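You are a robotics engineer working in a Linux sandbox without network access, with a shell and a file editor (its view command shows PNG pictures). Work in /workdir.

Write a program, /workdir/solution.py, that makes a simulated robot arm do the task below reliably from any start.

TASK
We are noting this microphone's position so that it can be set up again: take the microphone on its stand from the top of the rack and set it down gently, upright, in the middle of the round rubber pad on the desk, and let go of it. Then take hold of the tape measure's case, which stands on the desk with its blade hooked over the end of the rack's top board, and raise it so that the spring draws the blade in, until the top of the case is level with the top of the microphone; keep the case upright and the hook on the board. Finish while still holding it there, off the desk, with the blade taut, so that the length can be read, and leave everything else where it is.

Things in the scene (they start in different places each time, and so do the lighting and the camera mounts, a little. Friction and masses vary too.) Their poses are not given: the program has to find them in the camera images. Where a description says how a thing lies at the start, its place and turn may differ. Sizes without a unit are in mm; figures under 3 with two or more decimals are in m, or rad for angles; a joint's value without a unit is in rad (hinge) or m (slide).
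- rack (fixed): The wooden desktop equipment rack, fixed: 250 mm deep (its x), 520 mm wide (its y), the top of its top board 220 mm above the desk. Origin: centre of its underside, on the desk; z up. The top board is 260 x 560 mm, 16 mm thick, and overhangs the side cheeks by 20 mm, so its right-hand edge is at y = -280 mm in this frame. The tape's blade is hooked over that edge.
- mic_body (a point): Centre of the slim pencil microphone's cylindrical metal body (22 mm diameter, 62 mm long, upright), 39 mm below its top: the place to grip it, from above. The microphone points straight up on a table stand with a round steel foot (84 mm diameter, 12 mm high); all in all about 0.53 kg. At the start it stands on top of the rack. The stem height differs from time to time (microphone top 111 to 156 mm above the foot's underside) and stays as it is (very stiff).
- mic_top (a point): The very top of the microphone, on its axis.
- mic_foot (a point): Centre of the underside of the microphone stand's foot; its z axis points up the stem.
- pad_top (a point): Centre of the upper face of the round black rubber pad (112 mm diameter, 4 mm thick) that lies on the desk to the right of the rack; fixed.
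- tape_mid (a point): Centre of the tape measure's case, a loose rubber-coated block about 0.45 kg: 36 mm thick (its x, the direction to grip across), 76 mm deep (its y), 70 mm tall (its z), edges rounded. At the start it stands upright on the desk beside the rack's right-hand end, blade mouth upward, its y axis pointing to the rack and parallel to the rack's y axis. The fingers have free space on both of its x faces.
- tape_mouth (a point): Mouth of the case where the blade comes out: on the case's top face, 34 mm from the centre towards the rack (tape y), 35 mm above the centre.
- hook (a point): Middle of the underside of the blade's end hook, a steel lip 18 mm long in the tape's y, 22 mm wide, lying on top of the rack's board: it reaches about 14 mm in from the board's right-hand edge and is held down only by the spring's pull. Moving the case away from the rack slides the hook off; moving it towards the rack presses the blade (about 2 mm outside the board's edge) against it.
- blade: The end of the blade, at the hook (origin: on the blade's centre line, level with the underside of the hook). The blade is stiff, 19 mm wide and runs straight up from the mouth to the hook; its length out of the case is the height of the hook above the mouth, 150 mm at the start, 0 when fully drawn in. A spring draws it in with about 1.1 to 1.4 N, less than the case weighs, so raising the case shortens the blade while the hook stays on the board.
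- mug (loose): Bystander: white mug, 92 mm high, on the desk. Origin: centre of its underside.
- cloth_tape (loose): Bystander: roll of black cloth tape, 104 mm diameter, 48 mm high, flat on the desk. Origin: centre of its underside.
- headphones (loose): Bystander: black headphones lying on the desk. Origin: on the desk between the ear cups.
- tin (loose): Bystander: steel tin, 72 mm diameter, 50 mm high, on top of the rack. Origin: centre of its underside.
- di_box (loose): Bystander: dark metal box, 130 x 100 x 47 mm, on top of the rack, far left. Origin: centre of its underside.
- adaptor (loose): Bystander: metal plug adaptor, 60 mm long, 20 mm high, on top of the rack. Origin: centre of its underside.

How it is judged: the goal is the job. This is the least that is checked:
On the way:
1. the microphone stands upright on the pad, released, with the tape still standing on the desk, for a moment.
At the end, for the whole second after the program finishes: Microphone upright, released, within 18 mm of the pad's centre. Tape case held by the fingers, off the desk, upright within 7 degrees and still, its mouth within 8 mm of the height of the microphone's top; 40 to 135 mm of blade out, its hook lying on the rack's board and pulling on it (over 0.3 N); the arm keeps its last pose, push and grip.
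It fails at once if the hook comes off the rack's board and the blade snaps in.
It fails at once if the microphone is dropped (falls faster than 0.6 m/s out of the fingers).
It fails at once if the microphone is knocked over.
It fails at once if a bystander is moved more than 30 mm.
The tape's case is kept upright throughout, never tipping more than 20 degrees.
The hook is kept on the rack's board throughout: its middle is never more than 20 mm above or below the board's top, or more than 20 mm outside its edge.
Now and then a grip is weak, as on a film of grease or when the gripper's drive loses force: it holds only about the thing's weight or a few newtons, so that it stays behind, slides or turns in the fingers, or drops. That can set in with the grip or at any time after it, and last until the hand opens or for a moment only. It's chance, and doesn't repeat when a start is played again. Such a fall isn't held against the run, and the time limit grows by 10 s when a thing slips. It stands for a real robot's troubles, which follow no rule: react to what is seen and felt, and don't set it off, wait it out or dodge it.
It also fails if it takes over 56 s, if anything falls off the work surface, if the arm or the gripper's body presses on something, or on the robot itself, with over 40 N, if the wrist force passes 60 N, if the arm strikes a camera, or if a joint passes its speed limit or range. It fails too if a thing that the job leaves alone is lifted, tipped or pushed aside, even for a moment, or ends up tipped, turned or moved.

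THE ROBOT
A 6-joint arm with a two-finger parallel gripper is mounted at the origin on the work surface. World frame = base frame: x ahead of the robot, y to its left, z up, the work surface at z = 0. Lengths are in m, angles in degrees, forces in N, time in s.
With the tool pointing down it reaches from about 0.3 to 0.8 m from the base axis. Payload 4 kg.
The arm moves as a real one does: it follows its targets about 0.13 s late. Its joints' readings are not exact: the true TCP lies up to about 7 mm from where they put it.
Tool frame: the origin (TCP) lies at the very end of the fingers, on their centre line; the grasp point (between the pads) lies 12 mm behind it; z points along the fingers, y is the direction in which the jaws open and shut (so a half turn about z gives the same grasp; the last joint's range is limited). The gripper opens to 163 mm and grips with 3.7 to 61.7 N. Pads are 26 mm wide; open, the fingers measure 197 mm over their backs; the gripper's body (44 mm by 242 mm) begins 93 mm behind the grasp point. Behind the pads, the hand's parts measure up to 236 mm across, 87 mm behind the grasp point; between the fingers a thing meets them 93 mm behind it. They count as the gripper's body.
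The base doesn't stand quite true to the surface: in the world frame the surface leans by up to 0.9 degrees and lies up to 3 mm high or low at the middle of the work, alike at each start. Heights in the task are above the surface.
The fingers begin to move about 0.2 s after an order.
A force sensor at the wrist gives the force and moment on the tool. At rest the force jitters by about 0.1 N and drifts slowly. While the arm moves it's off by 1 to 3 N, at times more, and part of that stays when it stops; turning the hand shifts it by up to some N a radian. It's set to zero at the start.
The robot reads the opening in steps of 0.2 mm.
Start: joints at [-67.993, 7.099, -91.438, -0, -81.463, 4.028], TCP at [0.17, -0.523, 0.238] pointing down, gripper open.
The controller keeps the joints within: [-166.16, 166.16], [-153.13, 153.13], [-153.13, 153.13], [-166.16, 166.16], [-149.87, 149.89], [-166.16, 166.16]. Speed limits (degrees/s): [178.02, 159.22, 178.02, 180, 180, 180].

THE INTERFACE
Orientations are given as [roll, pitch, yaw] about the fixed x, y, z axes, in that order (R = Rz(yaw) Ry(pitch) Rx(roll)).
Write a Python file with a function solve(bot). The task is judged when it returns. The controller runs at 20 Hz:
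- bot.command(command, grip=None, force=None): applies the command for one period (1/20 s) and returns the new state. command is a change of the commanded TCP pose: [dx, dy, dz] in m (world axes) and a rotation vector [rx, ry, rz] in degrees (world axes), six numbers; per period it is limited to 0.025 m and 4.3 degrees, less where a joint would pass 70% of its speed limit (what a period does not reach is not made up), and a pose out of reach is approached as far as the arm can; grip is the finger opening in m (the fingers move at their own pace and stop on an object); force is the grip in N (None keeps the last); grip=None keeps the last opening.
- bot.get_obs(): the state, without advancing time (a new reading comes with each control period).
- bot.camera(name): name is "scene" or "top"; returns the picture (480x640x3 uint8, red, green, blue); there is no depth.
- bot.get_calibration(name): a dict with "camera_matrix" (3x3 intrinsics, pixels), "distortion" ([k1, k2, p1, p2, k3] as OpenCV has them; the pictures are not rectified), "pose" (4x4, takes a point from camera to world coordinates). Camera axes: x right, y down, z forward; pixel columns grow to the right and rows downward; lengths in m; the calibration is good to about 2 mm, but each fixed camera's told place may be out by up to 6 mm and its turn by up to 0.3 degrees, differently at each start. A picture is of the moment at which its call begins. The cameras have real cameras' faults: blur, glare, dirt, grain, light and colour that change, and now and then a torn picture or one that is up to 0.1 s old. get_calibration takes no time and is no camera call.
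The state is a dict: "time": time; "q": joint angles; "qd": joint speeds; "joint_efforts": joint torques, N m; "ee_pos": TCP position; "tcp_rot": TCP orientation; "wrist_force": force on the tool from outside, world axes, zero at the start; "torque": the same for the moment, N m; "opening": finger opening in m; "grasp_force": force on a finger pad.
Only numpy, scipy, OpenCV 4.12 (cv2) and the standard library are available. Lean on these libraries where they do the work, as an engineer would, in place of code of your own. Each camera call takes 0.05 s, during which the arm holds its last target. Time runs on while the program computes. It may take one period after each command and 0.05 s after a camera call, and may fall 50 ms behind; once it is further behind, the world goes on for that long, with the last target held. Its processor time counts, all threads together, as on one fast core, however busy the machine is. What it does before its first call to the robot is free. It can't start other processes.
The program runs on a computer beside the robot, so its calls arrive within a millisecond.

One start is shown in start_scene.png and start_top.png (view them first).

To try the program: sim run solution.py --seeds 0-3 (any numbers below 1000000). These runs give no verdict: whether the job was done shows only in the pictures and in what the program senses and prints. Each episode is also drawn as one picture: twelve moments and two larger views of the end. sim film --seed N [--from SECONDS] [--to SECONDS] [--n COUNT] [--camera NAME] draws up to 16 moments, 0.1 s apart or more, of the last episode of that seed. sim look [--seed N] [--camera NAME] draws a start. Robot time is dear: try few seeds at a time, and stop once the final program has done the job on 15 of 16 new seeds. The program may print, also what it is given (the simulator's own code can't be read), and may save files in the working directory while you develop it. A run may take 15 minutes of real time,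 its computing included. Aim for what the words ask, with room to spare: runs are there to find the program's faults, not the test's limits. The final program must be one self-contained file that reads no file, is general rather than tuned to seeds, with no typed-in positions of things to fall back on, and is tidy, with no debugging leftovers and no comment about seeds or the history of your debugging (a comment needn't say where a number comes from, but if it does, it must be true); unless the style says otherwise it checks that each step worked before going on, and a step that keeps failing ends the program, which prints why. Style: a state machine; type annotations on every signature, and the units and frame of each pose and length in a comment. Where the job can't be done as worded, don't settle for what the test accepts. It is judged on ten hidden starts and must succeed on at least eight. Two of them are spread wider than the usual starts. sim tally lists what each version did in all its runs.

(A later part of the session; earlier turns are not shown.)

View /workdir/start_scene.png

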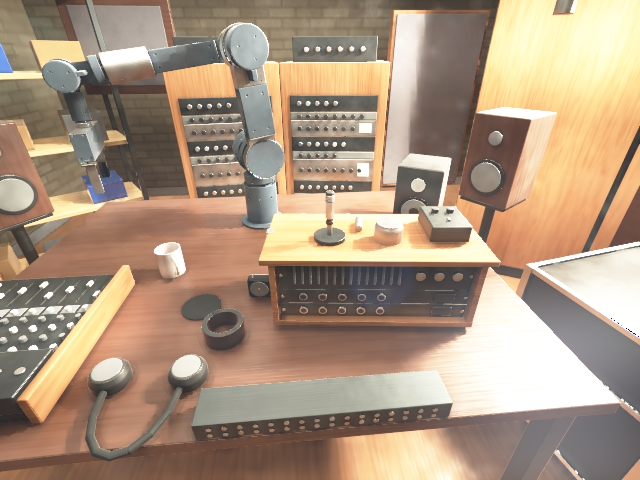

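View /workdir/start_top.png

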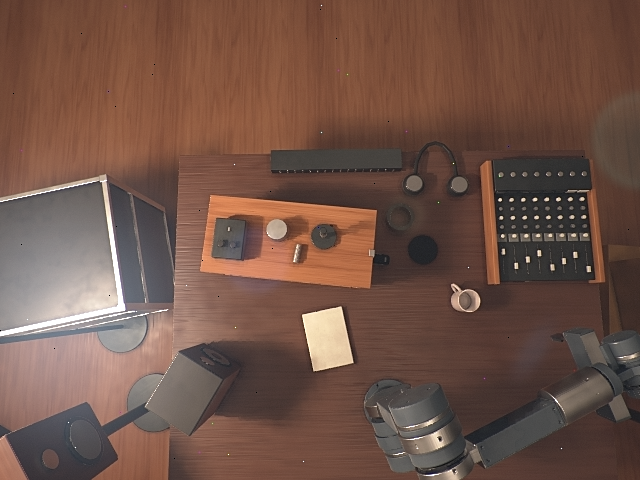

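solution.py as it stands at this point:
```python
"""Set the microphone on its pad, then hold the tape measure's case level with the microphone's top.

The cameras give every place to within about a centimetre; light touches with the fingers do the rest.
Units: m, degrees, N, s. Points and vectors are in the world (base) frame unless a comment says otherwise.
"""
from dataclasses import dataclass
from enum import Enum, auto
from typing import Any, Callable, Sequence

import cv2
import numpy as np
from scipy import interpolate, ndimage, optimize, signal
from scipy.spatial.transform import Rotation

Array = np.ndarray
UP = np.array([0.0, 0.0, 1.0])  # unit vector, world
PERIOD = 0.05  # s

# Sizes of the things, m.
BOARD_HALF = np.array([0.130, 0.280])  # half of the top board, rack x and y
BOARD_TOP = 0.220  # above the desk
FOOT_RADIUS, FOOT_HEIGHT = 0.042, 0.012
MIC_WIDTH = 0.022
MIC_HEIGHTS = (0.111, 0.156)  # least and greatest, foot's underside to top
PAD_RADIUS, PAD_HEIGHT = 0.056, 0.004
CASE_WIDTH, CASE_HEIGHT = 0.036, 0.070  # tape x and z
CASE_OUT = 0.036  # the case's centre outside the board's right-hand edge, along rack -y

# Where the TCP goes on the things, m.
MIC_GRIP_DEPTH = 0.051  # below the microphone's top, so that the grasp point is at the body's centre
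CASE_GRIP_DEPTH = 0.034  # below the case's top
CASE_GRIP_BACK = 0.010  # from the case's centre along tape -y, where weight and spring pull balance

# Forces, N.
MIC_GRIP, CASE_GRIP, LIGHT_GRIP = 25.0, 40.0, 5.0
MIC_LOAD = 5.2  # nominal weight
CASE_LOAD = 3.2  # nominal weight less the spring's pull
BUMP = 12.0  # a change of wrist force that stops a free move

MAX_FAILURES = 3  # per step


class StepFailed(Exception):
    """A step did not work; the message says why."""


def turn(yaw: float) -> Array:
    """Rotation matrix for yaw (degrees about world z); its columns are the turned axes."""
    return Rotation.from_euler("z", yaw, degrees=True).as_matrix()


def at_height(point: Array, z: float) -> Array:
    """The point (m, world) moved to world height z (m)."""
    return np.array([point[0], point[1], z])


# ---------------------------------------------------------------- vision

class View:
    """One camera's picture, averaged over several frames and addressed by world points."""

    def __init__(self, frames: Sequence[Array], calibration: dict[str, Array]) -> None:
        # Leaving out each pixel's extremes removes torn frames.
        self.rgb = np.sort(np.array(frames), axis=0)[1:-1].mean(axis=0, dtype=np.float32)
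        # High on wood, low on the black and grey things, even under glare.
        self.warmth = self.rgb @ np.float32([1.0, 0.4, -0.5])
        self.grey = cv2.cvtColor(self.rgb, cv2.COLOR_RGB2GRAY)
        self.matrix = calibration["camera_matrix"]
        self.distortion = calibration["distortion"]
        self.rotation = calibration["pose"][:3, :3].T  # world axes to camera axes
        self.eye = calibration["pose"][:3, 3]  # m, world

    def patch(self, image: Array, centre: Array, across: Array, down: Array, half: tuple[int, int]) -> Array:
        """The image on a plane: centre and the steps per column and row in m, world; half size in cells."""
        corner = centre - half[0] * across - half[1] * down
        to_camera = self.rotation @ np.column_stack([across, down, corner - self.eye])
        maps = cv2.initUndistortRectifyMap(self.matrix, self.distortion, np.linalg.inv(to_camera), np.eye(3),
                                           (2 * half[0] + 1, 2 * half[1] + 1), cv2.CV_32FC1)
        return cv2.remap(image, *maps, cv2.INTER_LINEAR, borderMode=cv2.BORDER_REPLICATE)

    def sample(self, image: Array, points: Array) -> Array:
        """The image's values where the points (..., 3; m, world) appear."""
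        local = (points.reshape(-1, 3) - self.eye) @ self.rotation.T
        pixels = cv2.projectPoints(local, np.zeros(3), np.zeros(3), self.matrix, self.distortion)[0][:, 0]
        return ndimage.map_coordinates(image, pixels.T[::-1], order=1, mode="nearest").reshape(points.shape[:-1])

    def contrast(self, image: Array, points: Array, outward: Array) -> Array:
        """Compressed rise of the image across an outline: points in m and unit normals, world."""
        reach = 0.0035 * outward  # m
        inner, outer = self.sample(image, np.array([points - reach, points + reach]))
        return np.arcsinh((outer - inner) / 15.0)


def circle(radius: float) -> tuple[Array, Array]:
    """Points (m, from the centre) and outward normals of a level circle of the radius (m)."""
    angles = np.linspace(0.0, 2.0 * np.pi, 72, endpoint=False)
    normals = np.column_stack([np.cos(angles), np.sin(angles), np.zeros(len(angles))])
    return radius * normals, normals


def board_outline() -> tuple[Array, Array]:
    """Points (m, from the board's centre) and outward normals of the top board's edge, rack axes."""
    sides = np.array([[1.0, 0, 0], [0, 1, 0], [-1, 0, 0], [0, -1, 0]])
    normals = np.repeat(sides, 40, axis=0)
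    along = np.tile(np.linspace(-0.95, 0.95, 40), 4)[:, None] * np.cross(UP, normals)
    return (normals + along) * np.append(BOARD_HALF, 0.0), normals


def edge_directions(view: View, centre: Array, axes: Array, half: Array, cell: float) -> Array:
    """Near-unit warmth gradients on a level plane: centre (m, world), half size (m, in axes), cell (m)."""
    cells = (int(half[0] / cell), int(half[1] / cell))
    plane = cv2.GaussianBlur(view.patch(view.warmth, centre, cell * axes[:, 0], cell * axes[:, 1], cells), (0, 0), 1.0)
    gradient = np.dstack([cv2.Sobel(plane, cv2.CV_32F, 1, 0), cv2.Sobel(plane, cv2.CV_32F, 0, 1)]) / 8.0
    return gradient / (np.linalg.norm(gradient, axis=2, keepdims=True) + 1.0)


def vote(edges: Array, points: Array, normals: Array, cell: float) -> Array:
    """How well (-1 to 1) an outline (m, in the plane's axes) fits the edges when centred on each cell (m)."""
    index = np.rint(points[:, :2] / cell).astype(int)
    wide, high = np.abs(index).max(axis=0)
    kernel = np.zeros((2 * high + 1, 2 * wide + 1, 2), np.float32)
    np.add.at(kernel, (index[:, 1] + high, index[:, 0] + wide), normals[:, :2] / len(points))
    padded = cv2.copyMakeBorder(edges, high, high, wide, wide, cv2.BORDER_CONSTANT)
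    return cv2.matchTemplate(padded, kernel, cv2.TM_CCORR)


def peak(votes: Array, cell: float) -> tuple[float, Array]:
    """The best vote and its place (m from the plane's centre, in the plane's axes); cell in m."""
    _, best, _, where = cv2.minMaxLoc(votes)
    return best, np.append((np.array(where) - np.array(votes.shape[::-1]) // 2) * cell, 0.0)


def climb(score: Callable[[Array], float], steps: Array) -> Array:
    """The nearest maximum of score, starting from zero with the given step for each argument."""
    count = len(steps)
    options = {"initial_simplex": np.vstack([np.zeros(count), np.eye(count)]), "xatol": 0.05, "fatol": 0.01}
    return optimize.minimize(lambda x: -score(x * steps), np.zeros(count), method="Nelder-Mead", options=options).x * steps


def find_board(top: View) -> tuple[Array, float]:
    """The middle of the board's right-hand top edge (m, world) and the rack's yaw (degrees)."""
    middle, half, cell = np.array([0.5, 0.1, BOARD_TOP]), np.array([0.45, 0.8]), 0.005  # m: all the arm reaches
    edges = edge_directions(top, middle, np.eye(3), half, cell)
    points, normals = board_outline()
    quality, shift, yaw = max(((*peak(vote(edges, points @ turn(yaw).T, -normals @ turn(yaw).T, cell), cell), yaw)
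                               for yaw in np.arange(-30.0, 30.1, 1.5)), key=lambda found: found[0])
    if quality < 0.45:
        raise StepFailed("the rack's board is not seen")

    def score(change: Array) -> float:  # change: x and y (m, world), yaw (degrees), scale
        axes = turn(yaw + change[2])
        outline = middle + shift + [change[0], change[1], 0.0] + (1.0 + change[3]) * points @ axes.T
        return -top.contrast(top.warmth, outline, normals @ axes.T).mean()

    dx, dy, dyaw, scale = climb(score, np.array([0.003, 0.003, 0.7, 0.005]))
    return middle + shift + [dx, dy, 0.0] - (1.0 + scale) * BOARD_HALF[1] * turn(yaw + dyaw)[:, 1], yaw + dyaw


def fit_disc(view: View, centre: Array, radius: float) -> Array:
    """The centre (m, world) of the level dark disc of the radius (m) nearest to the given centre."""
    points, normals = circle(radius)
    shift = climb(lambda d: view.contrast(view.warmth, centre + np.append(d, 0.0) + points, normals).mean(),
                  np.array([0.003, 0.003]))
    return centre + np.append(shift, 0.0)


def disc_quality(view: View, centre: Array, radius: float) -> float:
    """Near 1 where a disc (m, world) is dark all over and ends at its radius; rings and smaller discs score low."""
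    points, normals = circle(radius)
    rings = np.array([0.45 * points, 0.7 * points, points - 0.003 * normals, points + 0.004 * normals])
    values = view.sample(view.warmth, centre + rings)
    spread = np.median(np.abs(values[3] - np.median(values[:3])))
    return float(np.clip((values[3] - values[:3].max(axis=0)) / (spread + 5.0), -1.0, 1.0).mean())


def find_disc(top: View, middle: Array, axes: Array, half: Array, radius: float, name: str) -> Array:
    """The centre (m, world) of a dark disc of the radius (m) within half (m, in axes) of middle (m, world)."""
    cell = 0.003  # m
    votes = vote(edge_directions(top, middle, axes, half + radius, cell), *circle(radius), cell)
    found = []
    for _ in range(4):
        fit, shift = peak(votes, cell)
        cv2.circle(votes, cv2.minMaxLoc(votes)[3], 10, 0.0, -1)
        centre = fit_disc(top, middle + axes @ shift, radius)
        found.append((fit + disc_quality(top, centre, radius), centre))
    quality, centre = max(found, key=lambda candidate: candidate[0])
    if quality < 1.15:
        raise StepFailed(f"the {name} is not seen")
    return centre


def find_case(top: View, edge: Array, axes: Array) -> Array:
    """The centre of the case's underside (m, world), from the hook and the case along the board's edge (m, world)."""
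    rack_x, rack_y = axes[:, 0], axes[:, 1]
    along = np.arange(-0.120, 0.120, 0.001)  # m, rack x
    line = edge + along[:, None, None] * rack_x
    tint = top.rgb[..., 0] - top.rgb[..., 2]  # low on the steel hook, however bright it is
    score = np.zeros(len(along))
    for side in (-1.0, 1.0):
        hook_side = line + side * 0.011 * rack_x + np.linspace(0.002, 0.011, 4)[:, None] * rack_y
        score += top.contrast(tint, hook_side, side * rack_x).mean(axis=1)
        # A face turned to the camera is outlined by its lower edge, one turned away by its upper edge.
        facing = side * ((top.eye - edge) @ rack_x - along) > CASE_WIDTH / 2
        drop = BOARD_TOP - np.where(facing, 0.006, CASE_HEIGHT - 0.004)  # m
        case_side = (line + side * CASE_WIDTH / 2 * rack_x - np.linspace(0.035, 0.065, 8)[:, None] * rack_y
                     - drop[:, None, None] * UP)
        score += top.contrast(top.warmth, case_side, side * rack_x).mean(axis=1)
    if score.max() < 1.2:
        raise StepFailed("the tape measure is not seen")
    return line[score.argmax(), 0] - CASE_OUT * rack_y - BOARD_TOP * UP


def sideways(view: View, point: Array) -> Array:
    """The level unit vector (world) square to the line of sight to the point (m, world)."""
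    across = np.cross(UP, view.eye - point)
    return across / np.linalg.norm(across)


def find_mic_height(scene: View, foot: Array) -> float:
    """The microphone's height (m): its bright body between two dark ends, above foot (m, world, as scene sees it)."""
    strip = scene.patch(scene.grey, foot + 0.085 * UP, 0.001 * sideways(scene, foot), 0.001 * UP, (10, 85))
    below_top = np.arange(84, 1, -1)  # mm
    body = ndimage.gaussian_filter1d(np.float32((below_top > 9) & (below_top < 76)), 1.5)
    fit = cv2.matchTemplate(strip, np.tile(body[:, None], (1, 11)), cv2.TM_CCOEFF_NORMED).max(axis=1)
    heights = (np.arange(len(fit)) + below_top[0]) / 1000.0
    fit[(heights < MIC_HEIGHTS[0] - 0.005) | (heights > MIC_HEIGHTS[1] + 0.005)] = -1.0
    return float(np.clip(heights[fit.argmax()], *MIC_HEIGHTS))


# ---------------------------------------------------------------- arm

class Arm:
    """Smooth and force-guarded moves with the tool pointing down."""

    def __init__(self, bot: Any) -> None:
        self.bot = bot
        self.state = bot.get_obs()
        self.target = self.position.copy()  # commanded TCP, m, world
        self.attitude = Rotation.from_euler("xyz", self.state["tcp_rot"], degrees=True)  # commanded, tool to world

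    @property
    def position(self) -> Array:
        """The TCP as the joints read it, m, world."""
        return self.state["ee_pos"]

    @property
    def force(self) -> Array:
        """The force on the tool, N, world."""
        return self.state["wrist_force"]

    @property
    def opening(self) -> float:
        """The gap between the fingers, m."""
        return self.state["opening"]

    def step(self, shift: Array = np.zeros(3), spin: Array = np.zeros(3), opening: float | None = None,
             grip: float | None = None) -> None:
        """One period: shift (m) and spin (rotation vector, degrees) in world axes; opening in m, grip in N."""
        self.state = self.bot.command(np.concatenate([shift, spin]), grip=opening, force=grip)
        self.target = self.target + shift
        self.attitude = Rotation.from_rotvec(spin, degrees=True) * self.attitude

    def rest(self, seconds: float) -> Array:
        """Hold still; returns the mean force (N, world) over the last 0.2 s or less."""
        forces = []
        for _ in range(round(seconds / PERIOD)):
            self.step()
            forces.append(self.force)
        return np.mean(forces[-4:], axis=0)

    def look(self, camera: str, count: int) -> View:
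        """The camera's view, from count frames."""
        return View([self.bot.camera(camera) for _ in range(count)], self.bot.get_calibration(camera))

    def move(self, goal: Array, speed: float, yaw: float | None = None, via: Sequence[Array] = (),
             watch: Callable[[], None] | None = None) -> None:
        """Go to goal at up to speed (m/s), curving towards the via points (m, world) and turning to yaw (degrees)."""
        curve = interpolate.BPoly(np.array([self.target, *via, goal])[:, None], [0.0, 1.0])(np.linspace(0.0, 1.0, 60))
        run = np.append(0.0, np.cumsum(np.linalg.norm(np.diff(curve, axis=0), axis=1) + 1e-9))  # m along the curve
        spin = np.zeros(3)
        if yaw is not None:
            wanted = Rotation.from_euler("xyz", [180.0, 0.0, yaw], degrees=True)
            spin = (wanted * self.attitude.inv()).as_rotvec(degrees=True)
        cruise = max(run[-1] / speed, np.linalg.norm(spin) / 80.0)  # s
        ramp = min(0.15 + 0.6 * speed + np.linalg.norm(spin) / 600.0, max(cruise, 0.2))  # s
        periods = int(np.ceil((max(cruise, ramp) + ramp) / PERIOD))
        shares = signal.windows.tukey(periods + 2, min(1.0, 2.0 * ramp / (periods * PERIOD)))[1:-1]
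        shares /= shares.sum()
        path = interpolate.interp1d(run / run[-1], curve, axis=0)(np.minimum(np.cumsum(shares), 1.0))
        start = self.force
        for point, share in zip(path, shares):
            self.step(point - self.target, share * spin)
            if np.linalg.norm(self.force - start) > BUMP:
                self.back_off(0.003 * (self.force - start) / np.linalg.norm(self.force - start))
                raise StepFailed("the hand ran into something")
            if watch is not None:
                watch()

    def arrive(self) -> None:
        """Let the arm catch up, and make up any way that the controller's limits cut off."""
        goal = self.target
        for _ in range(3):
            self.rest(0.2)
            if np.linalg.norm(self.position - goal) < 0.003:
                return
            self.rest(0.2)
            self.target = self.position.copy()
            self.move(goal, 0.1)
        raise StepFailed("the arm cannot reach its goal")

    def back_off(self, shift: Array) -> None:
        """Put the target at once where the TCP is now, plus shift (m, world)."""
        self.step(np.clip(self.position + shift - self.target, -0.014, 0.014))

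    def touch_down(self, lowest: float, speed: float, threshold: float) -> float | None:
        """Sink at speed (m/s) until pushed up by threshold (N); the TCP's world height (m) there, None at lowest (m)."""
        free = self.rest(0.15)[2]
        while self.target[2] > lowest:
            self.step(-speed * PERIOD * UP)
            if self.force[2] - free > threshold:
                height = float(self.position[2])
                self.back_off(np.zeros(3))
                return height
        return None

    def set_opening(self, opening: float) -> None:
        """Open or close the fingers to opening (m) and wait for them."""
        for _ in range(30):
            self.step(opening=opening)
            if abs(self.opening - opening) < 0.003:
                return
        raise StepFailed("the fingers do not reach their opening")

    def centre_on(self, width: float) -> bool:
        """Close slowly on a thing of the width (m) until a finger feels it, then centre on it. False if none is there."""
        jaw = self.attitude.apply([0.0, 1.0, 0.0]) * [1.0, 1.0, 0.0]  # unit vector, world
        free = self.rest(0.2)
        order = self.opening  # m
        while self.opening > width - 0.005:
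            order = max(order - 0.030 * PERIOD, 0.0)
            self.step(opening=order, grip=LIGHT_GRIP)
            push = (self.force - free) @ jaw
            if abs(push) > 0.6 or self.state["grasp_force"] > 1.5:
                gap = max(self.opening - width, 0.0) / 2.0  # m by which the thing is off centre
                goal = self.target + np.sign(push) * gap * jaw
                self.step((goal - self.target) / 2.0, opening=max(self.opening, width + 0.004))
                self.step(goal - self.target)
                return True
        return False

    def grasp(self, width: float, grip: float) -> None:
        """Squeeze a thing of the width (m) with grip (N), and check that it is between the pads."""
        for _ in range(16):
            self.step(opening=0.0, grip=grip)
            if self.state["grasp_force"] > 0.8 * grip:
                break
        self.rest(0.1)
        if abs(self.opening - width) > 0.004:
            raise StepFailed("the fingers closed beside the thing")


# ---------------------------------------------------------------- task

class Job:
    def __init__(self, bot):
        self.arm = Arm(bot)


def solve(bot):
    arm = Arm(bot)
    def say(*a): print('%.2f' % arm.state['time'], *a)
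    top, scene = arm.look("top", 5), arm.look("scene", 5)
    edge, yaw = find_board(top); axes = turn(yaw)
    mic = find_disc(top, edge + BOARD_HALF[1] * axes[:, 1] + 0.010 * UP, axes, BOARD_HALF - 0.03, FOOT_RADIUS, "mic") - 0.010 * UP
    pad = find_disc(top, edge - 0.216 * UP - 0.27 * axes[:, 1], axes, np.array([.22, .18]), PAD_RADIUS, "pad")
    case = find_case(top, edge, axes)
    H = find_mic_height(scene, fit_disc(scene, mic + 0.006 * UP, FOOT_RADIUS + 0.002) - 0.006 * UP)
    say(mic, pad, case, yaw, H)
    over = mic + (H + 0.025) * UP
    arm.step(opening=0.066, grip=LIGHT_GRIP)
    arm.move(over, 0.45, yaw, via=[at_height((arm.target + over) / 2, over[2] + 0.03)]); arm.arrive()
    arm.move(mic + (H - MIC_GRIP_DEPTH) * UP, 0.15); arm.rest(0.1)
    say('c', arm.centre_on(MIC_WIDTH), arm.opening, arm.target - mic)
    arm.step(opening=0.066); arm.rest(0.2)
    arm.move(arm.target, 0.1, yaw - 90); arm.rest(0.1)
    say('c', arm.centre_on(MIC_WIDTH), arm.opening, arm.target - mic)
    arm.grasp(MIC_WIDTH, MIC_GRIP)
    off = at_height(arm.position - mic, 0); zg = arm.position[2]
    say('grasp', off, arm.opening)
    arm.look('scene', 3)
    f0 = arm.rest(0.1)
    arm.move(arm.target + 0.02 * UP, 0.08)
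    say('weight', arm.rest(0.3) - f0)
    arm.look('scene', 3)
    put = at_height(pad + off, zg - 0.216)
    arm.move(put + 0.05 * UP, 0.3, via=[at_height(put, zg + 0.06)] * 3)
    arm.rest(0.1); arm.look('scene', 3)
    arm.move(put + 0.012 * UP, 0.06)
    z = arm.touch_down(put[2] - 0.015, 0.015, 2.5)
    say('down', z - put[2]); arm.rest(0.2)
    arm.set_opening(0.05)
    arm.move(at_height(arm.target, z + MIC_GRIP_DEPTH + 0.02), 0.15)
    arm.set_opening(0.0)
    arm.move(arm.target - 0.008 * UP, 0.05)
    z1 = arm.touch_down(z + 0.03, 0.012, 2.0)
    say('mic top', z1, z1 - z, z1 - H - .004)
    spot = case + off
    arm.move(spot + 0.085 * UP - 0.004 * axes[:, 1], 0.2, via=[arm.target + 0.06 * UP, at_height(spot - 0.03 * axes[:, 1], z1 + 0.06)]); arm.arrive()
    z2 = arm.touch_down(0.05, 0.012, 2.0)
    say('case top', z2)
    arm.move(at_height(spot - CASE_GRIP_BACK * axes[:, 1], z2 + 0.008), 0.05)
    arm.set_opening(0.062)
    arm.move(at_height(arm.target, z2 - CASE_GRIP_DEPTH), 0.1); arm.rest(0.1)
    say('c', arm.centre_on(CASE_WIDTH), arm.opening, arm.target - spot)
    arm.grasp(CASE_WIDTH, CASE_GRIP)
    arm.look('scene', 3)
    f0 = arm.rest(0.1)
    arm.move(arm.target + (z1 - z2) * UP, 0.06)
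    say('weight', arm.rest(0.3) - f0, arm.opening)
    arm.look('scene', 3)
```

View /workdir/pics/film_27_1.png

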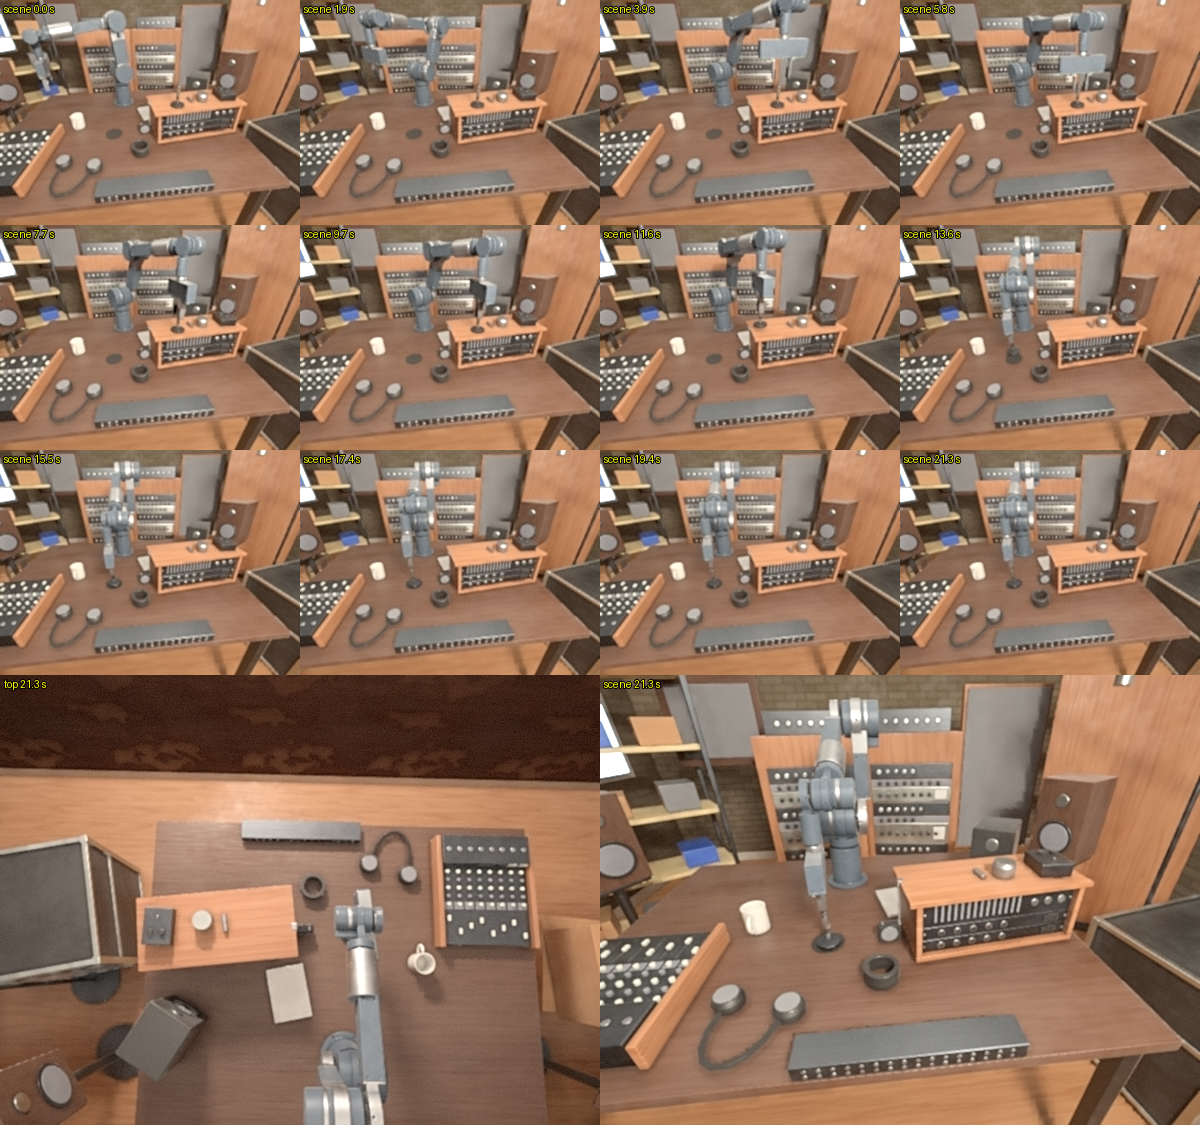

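```bash
cd /workdir; python3 - <<'E'
s=open('solution.py').read()
a=s.index("    def touch_down");b=s.index("    def set_opening")
s=s[:a]+'''    def touch_down(self, lowest: float, retreat: float) -> float | None:
        """Sink slowly until contact, then draw back by retreat (m).

        Returns the TCP's world height (m) at the contact, or None if it gets to world height lowest (m) without one.
        """
        recent = [self.rest(0.2)[2]] * 12
        while self.target[2] > lowest:
            self.step(-TOUCH_SPEED * PERIOD * UP)
            if self.force[2] - np.median(recent[-12:]) > TOUCH:
                height = float(self.position[2])
                self.step((height + retreat - self.target[2]) * UP)
                self.rest(0.15)
                return height
            recent.append(self.force[2])
        return None

'''+s[b:]
a=s.index("    def centre_on")
s=s[:a]+'''    def centre_on(self, width: float) -> bool:
        """Close slowly on a thing of the width (m) until a finger feels it, then centre on it. False if none is there."""
        jaw = self.attitude.apply([0.0, 1.0, 0.0]) * [1.0, 1.0, 0.0]  # unit vector, world
        self.rest(0.15)
        pushes = []  # N along the jaw, from the moment, which is less noisy than the force
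        order = self.opening  # m
        while self.opening > width - 0.005 and len(pushes) < 80:
            order = max(order - 0.030 * PERIOD, 0.0)
            self.step(opening=order, grip=LIGHT_GRIP)
            pushes.append(np.cross(UP, self.state["torque"]) @ jaw / SENSOR_LEVER)
            push = pushes[-1] - np.median(pushes[-12:]) if len(pushes) > 4 else 0.0
            if abs(push) > 0.35 or self.state["grasp_force"] > 1.5:
                gap = max(self.opening - width, 0.0) / 2.0  # m by which the thing is off centre
                for _ in range(2):
                    self.step(np.sign(push) * gap / 2.0 * jaw)
                return True
        return False

    def grasp(self, width: float, grip: float) -> None:
        """Close gently on a thing of the width (m), squeeze it with grip (N) and check that it is held."""
        order = self.opening - 0.004  # m
        for _ in range(30):
            if self.opening < width + 0.001:
                break
            order = max(order - 0.040 * PERIOD, 0.0)
            self.step(opening=order)
        for _ in range(12):
            self.step(opening=0.0, grip=grip)
            if self.state["grasp_force"] > 0.8 * grip:
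                break
        self.rest(0.15)
        if abs(self.opening - width) > 0.004:
            raise StepFailed("the fingers closed beside the thing")
        if self.state["grasp_force"] < 0.6 * grip:
            raise StepFailed("the gripper does not reach its force")


# ---------------------------------------------------------------- task

class State(Enum):
    SURVEY = auto()
    REACH_MIC = auto()
    GRIP_MIC = auto()
    LIFT_MIC = auto()
    CARRY_MIC = auto()
    SET_MIC_DOWN = auto()
    FEEL_MIC_TOP = auto()
    REACH_CASE = auto()
    FEEL_CASE_TOP = auto()
    GRIP_CASE = auto()
    RAISE_CASE = auto()
    PUT_MIC_BACK = auto()
    FIND_MIC_AGAIN = auto()
    PUT_CASE_BACK = auto()
    DONE = auto()


class Job:
    """The state machine: one method per state, which returns the next state or raises StepFailed."""

    # Places as the top camera sees them: m, world.
    edge: Array  # middle of the board's right-hand top edge
    mic: Array  # centre of the foot's underside, where it last stood
    pad: Array  # centre of the pad's upper face
    case: Array  # centre of the case's underside
    # Places as the scene camera sees them: m, world.
    mic_in_scene: Array
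    pad_in_scene: Array
    # Heights of the TCP as the joints read it: m, world z.
    mic_grip_z: float  # gripping the microphone where it last stood
    mic_top_z: float  # at the top of the microphone on the pad
    case_top_z: float  # at the top of the case on the desk

    yaw: float  # of the rack, degrees, world
    axes: Array  # rack to world
    mic_height: float  # m, from the picture
    empty_force: float  # N, world z, just before the latest grip

    def __init__(self, bot: Any) -> None:
        self.arm = Arm(bot)
        self.offset = np.zeros(3)  # m, world: add to a place the top camera sees to get the arm's reading of it
        self.slope = 0.0  # rise of the desk per length from the pad towards the rack
        # For each state: what it does, and where to go on when that fails.
        self.steps: dict[State, tuple[Callable[[], State], State]] = {
            State.SURVEY: (self.survey, State.SURVEY),
            State.REACH_MIC: (self.reach_mic, State.FIND_MIC_AGAIN),
            State.GRIP_MIC: (self.grip_mic, State.GRIP_MIC),
            State.LIFT_MIC: (self.lift_mic, State.PUT_MIC_BACK),
            State.CARRY_MIC: (self.carry_mic, State.FIND_MIC_AGAIN),
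            State.SET_MIC_DOWN: (self.set_mic_down, State.FIND_MIC_AGAIN),
            State.FEEL_MIC_TOP: (self.feel_mic_top, State.FIND_MIC_AGAIN),
            State.REACH_CASE: (self.reach_case, State.REACH_CASE),
            State.FEEL_CASE_TOP: (self.feel_case_top, State.FEEL_CASE_TOP),
            State.GRIP_CASE: (self.grip_case, State.GRIP_CASE),
            State.RAISE_CASE: (self.raise_case, State.PUT_CASE_BACK),
            State.PUT_MIC_BACK: (self.put_mic_back, State.FIND_MIC_AGAIN),
            State.FIND_MIC_AGAIN: (self.find_mic_again, State.FIND_MIC_AGAIN),
            State.PUT_CASE_BACK: (self.put_case_back, State.PUT_CASE_BACK),
        }

    def run(self) -> None:
        state = State.SURVEY
        failures: Counter[State] = Counter()
        while state is not State.DONE:
            step, on_failure = self.steps[state]
            try:
                state = step()
            except StepFailed as why:
                failures[state] += 1
                self.report(f"{state.name} failed: {why}")
                if failures[state] >= MAX_FAILURES:
                    self.report(f"giving up: {state.name} failed {MAX_FAILURES} times")
                    return
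                state = on_failure
        self.report("done: holding the case level with the microphone's top")

    def report(self, text: str) -> None:
        print(f"{self.arm.state['time']:5.1f} s  {text}")

    def survey(self) -> State:
        """Find the rack, the microphone, the pad and the tape measure."""
        top, scene = self.arm.look("top", 6), self.arm.look("scene", 5)
        self.edge, self.yaw = find_board(top)
        self.axes = turn(self.yaw)
        rack_y = self.axes[:, 1]
        self.mic = find_foot_on_rack(top, self.edge, self.axes)
        desk = at_height(self.edge - 0.27 * rack_y, PAD_HEIGHT)  # m, world: the desk to the right of the rack
        self.pad = find_disc(top, desk, self.axes, np.array([0.25, 0.19]), PAD_RADIUS, "pad")
        self.case = find_case(top, self.edge, self.axes)
        self.mic_in_scene = fit_foot(scene, self.mic)
        self.pad_in_scene = fit_disc(scene, self.pad, PAD_RADIUS)
        self.mic_height = find_mic_height(scene, self.mic_in_scene)
        self.report(f"DBG {self.mic} {self.pad} {self.case} {self.yaw:.1f} H {self.mic_height}")
        return State.REACH_MIC

    def reach_mic(self) -> State:
        """Bring the open fingers over the microphone, jaws along the rack."""
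        arm = self.arm
        over = self.mic + self.offset + (self.mic_height + 0.025) * UP
        high = max(over[2], arm.target[2]) + 0.02
        arm.step(opening=MIC_OPENING, grip=LIGHT_GRIP)
        arm.move(over, 0.45, self.yaw, via=[at_height((arm.target + over) / 2.0, high), at_height(over, high)])
        arm.arrive()
        return State.GRIP_MIC

    def grip_mic(self) -> State:
        """Feel for the microphone's body along and across the rack, and grip it with the jaws across."""
        arm = self.arm
        depth = self.mic[2] + self.mic_height - MIC_GRIP_DEPTH
        for _ in range(2):
            felt = []
            for yaw in (self.yaw, self.yaw - 90.0):
                arm.set_opening(MIC_OPENING)
                arm.move(at_height(arm.target, depth), 0.15, yaw)
                felt.append(arm.centre_on(MIC_WIDTH))
            if all(felt) or not any(felt):
                break
        if not all(felt):
            raise StepFailed("the fingers do not feel the microphone")
        self.offset = at_height(arm.target - self.mic, 0.0)
        self.empty_force = arm.free_force[2]
        arm.grasp(MIC_WIDTH, MIC_GRIP)
        self.mic_grip_z = float(arm.position[2])
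        self.report(f"DBG offset {self.offset}")
        return State.LIFT_MIC

    def lift_mic(self) -> State:
        """Lift the microphone a little, and check by weight and by sight that it came along."""
        arm = self.arm
        arm.move(arm.target + 0.025 * UP, 0.08)
        weight = self.empty_force - arm.rest(0.3)[2]
        lift = arm.position[2] - self.mic_grip_z
        seen = find_foot_lift(arm.look("scene", 3), self.mic_in_scene, lift)
        self.report(f"DBG weight {weight:.2f} lift {lift:.4f} seen {seen:.4f}")
        if weight < 0.6 * MIC_LOAD or lift - seen > 0.008:
            raise StepFailed(f"the microphone slips: {weight:.1f} N carried, {1000 * (lift - seen):.0f} mm behind")
        return State.CARRY_MIC

    def check_mic_held(self) -> None:
        if self.arm.opening < MIC_WIDTH - 0.008:
            raise StepFailed("the microphone has slipped out of the fingers")

    def carry_mic(self) -> State:
        """Carry the microphone past the rack's edge and down to a little above the pad."""
        arm = self.arm
        hover = at_height(self.pad + self.offset, self.mic_grip_z + self.pad[2] - self.mic[2] + MIC_HOVER)
        corner = at_height(hover, max(arm.target[2] + 0.02, hover[2]))
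        arm.move(hover, 0.3, via=[at_height(arm.target, corner[2]), corner, corner], watch=self.check_mic_held)
        arm.arrive()
        return State.SET_MIC_DOWN

    def set_mic_down(self) -> State:
        """Lower the microphone until the pad takes its weight, and let go."""
        arm = self.arm
        rigid = self.mic_grip_z + self.pad[2] - self.mic[2]  # m, world z of the landing if nothing has slid
        seen = find_foot_lift(arm.look("scene", 3), self.pad_in_scene, arm.position[2] - rigid)
        self.report(f"DBG hover {arm.position[2] - rigid:.4f} seen {seen:.4f}")
        self.check_mic_held()
        expected = max(rigid, arm.position[2] - seen)
        arm.move(at_height(arm.target, expected + 0.005), 0.12, watch=self.check_mic_held)
        landing = arm.touch_down(rigid - 0.015, 0.0005)
        if landing is None:
            raise StepFailed("the microphone does not land on the pad")
        arm.set_opening(MIC_WIDTH + 0.024)
        self.report(f"DBG landing {landing - rigid:.4f}")
        slope = (rigid - landing) / ((self.mic - self.pad) @ self.axes[:, 1])
        self.slope = slope if self.mic[2] == BOARD_TOP and abs(slope) < MAX_SLOPE else 0.0
        self.mic_top_z = min(landing, rigid) + MIC_GRIP_DEPTH
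        self.mic = self.pad
        return State.FEEL_MIC_TOP

    def feel_mic_top(self) -> State:
        """Touch the microphone's top with the closed fingers: that shows that it stands, and gives its height."""
        arm = self.arm
        arm.move(at_height(arm.target, self.mic_top_z + 0.015), 0.15)
        arm.rest(0.1)
        arm.set_opening(0.0)
        arm.move(at_height(arm.target, self.mic_top_z + 0.005), 0.04)
        top = arm.touch_down(self.mic_top_z - 0.025, 0.004)
        if top is None:
            raise StepFailed("the microphone's top is not where it was set down")
        self.report(f"DBG mic top {top:.4f} vs {top - self.mic_top_z:.4f}")
        self.mic_top_z = top
        return State.REACH_CASE

    def case_spot(self, back: float, z: float) -> Array:
        """The TCP (m, world) over the case, back (m) from its centre along tape -y, at world height z (m)."""
        return at_height(self.case + self.offset - back * self.axes[:, 1], z)

    def reach_case(self) -> State:
        """Go up from the microphone and down beside the blade, to just above the case."""
        arm = self.arm
        high = self.mic_top_z + 0.05
        arm.move(self.case_spot(CASE_TOUCH_BACK, CASE_HEIGHT + 0.012), 0.2,
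                 via=[at_height(arm.target, high), self.case_spot(0.03, high)])
        arm.arrive()
        return State.FEEL_CASE_TOP

    def feel_case_top(self) -> State:
        """Touch the case's top with the closed fingers."""
        arm = self.arm
        expected = self.mic_top_z - self.mic_height - PAD_HEIGHT + CASE_HEIGHT
        top = arm.touch_down(CASE_HEIGHT - 0.018, 0.004)
        if top is None:
            arm.move(self.case_spot(CASE_TOUCH_BACK, CASE_HEIGHT + 0.012), 0.1)
            raise StepFailed("the fingers do not feel the case's top")
        self.report(f"DBG case top {top:.4f} vs {top - expected:.4f}")
        self.case_top_z = top
        return State.GRIP_CASE

    def grip_case(self) -> State:
        """Straddle the case, feel for its faces and grip it."""
        arm = self.arm
        arm.set_opening(CASE_OPENING)
        spot = self.case_spot(CASE_GRIP_BACK, self.case_top_z - CASE_GRIP_DEPTH)
        arm.move(spot, 0.1)
        if not arm.centre_on(CASE_WIDTH):
            raise StepFailed("the fingers do not feel the case")
        self.report(f"DBG case off {arm.target - spot}")
        self.case = self.case + (arm.target - spot)
        self.empty_force = arm.free_force[2]
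        arm.grasp(CASE_WIDTH, CASE_GRIP)
        return State.RAISE_CASE

    def raise_case(self) -> State:
        """Raise the case until its top is level with the microphone's, and check that it came along."""
        arm = self.arm
        before = arm.look("scene", 3)
        start = arm.position.copy()
        lean = self.slope * ((self.case - self.pad) @ self.axes[:, 1])  # m, the desk's rise from pad to case
        goal = start + (self.mic_top_z + lean - self.case_top_z) * UP
        arm.move(goal, 0.06)
        load = self.empty_force - arm.rest(0.4)[2]
        after = arm.look("scene", 3)
        self.report(f"DBG load {load:.2f} err {arm.position - goal} lean {lean:.4f}")
        return State.DONE

    def put_mic_back(self) -> State:
        """Lower a slipping microphone to where it stood."""
        self.arm.touch_down(self.mic_grip_z, 0.0005)
        return State.GRIP_MIC

    def find_mic_again(self) -> State:
        raise StepFailed("todo")

    def put_case_back(self) -> State:
        raise StepFailed("todo")


def solve(bot: Any) -> None:
    Job(bot).run()
'''
s=s.replace('''        self.rest(0.15)
        pushes''','''        self.free_force = self.rest(0.2)
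        pushes''')
s=s.replace('''# commanded, tool to world
''','''# commanded, tool to world
        self.free_force = np.zeros(3)  # N, world: the reading just before the fingers last closed
''')
s=s.replace("from dataclasses import dataclass","from collections import Counter")
s=s.replace('''
# Forces, N.''','''CASE_TOUCH_BACK = 0.003  # likewise, for touching its top between the blade and the lock button
MIC_HOVER = 0.100  # the foot above the pad, where the scene camera sees it against the desk
MIC_OPENING, CASE_OPENING = 0.064, 0.062  # the open fingers' gap

SENSOR_LEVER = 0.22  # m from the force sensor to the pads
TOUCH_SPEED = 0.007  # m/s
MAX_SLOPE = 0.016  # of the desk in the world frame

# Forces, N.''').replace("BUMP = 12.0","TOUCH = 1.6  # a rise of wrist force that counts as contact\nBUMP = 12.0").replace("MAX_FAILURES = 3","MAX_FAILURES = 4")
s=s.replace('''def find_case(''','''def find_foot_on_rack(top: View, edge: Array, axes: Array) -> Array:
    """The centre of the foot's underside (m, world) on the board whose right-hand edge is at edge (m, world)."""
    middle = edge + BOARD_HALF[1] * axes[:, 1] + 0.010 * UP
    return at_height(find_disc(top, middle, axes, BOARD_HALF - 0.03, FOOT_RADIUS, "microphone"), BOARD_TOP)


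def find_case(''')
s=s.replace('''def find_mic_height(''','''def foot_contrast(scene: View, foot: Array) -> float:
    """How clearly the slanted outline of the stand's foot shows, for its underside's centre at foot (m, world)."""
    points, normals = circle(FOOT_RADIUS)
    far = normals @ (scene.eye - foot) < 0.0  # the far side is outlined by its upper edge
    sight = (foot - scene.eye) / np.linalg.norm(foot - scene.eye)
    outward = np.cross(sight, np.cross(UP, normals))
    outward *= np.sign(np.sum(outward * normals, axis=1, keepdims=True)) / np.linalg.norm(outward, axis=1, keepdims=True)
    return float(scene.contrast(scene.warmth, foot + points + np.outer(far, FOOT_HEIGHT * UP), outward).mean())


def fit_foot(scene: View, foot: Array) -> Array:
    """Where (m, world) the scene camera sees the centre of the foot's underside that is near foot (m, world)."""
    shift = climb(lambda d: foot_contrast(scene, foot + np.append(d, 0.0)), np.array([0.006, 0.004]))
    return foot + np.append(shift, 0.0)


def find_foot_lift(scene: View, base: Array, expected: float) -> float:
    """The foot's height (m) above base (m, world, as scene sees it); it may hang lower than expected (m)."""
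    lifts = np.arange(max(expected - MIC_GRIP_DEPTH, -0.004), expected + 0.010, 0.001)
    across = sideways(scene, base)
    scores = [max(foot_contrast(scene, base + lift * UP + side * across) for side in (-0.003, 0.0, 0.003))
              for lift in lifts]
    return float(lifts[np.argmax(scores)])


def find_mic_height(''')
open('solution.py','w').write(s)
E
cat solution.py wrap.py > dev.py; sim run dev.py --seeds 0-3
```

```text
seed 0: ran (31.68 s, 0.23 s of it while the program computed)
  peaks (forces smoothed over 0.04 s; joint_speed as a share of its limit): {'wrist_N': 10.46, 'joint_speed': 0.42}
  printed:
      0.0 s  DBG [0.5218 0.2439 0.22  ] [ 0.4834 -0.0939  0.004 ] [0.501 0.1   0.   ] -6.8 H 0.122
     10.4 s  DBG offset [0. 0. 0.]
     11.3 s  DBG weight 6.62 lift 0.0245 seen 0.0260
     14.3 s  DBG hover 0.0982 seen 0.1062
     17.3 s  DBG landing -0.0031
     20.8 s  DBG mic top 0.1185 vs -0.0052
     25.8 s  DBG case top 0.0681 vs 0.0056
     28.2 s  DBG case off [-0.0037  0.0004  0.    ]
     30.2 s  DBG load 3.38 err [0.0003 0.0004 0.0006] lean 0.0018
     30.2 s  done: holding the case level with the microphone's top
    /workdir/runs/r1799215863.35.pkl
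seed 1: ran (30.38 s, 0.33 s of it while the program computed)
  peaks (forces smoothed over 0.04 s; joint_speed as a share of its limit): {'wrist_N': 9.79, 'joint_speed': 0.42}
  printed:
      0.0 s  DBG [0.5443 0.3625 0.22  ] [ 0.4798 -0.0338  0.004 ] [0.4892 0.169  0.    ] 6.2 H 0.132
     10.0 s  DBG offset [ 0.0082 -0.0086  0.    ]
     10.8 s  DBG weight 5.78 lift 0.0258 seen 0.0260
     13.2 s  DBG hover 0.1023 seen 0.1033
     16.7 s  DBG landing -0.0035
     20.0 s  DBG mic top 0.1316 vs -0.0013
     24.3 s  DBG case top 0.0686 vs 0.0031
     26.6 s  DBG case off [-0.0044 -0.0005  0.    ]
     28.9 s  DBG load 4.05 err [ 0.0005 -0.0004  0.0013] lean 0.0018
     28.9 s  done: holding the case level with the microphone's top
    /workdir/runs/r1799215860.43.pkl
seed 2: ran (32.22 s, 0.28 s of it while the program computed)
  peaks (forces smoothed over 0.04 s; joint_speed as a share of its limit): {'wrist_N': 11.19, 'joint_speed': 0.42}
  printed:
      0.0 s  DBG [0.5741 0.1975 0.22  ] [ 0.5754 -0.1691  0.004 ] [0.5534 0.0173 0.    ] -5.9 H 0.142
     10.2 s  DBG offset [-0.0015 -0.0025  0.    ]
     11.0 s  DBG weight 4.99 lift 0.0260 seen 0.0260
     14.1 s  DBG hover 0.0976 seen 0.1016
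     17.3 s  DBG landing -0.0040
     20.7 s  DBG mic top 0.1376 vs -0.0052
     26.0 s  DBG case top 0.0669 vs 0.0053
     28.4 s  DBG case off [-0.0037  0.0004  0.    ]
     30.8 s  DBG load 3.81 err [0.0007 0.0004 0.0012] lean 0.0020
     30.8 s  done: holding the case level with the microphone's top
    /workdir/runs/r1799215866.01.pkl
seed 3: ran (31.02 s, 0.23 s of it while the program computed)
  peaks (forces smoothed over 0.04 s; joint_speed as a share of its limit): {'wrist_N': 13.65, 'joint_speed': 0.42}
  printed:
      0.0 s  DBG [0.5406 0.2175 0.22  ] [ 0.4849 -0.1585  0.004 ] [0.4755 0.0288 0.    ] 1.2 H 0.156
     10.0 s  DBG offset [0.0011 0.0042 0.    ]
     10.9 s  DBG weight 6.25 lift 0.0251 seen 0.0250
     14.0 s  DBG hover 0.0982 seen 0.1022
     17.2 s  DBG landing -0.0036
     20.6 s  DBG mic top 0.1528 vs -0.0044
     24.7 s  DBG case top 0.0676 vs 0.0048
     27.2 s  DBG case off [-0.0015 -0.      0.    ]
     29.6 s  DBG load 3.27 err [ 0.0002  0.0014 -0.0012] lean 0.0018
     29.6 s  done: holding the case level with the microphone's top
    /workdir/runs/r1799215865.22.pkl
seed 0 drawn, picture: /workdir/pics/film_31_0.png
seed 1 drawn, picture: /workdir/pics/film_31_1.png
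seed 2 drawn, picture: /workdir/pics/film_31_2.png
seed 3 drawn, picture: /workdir/pics/film_31_3.png
4 run
```

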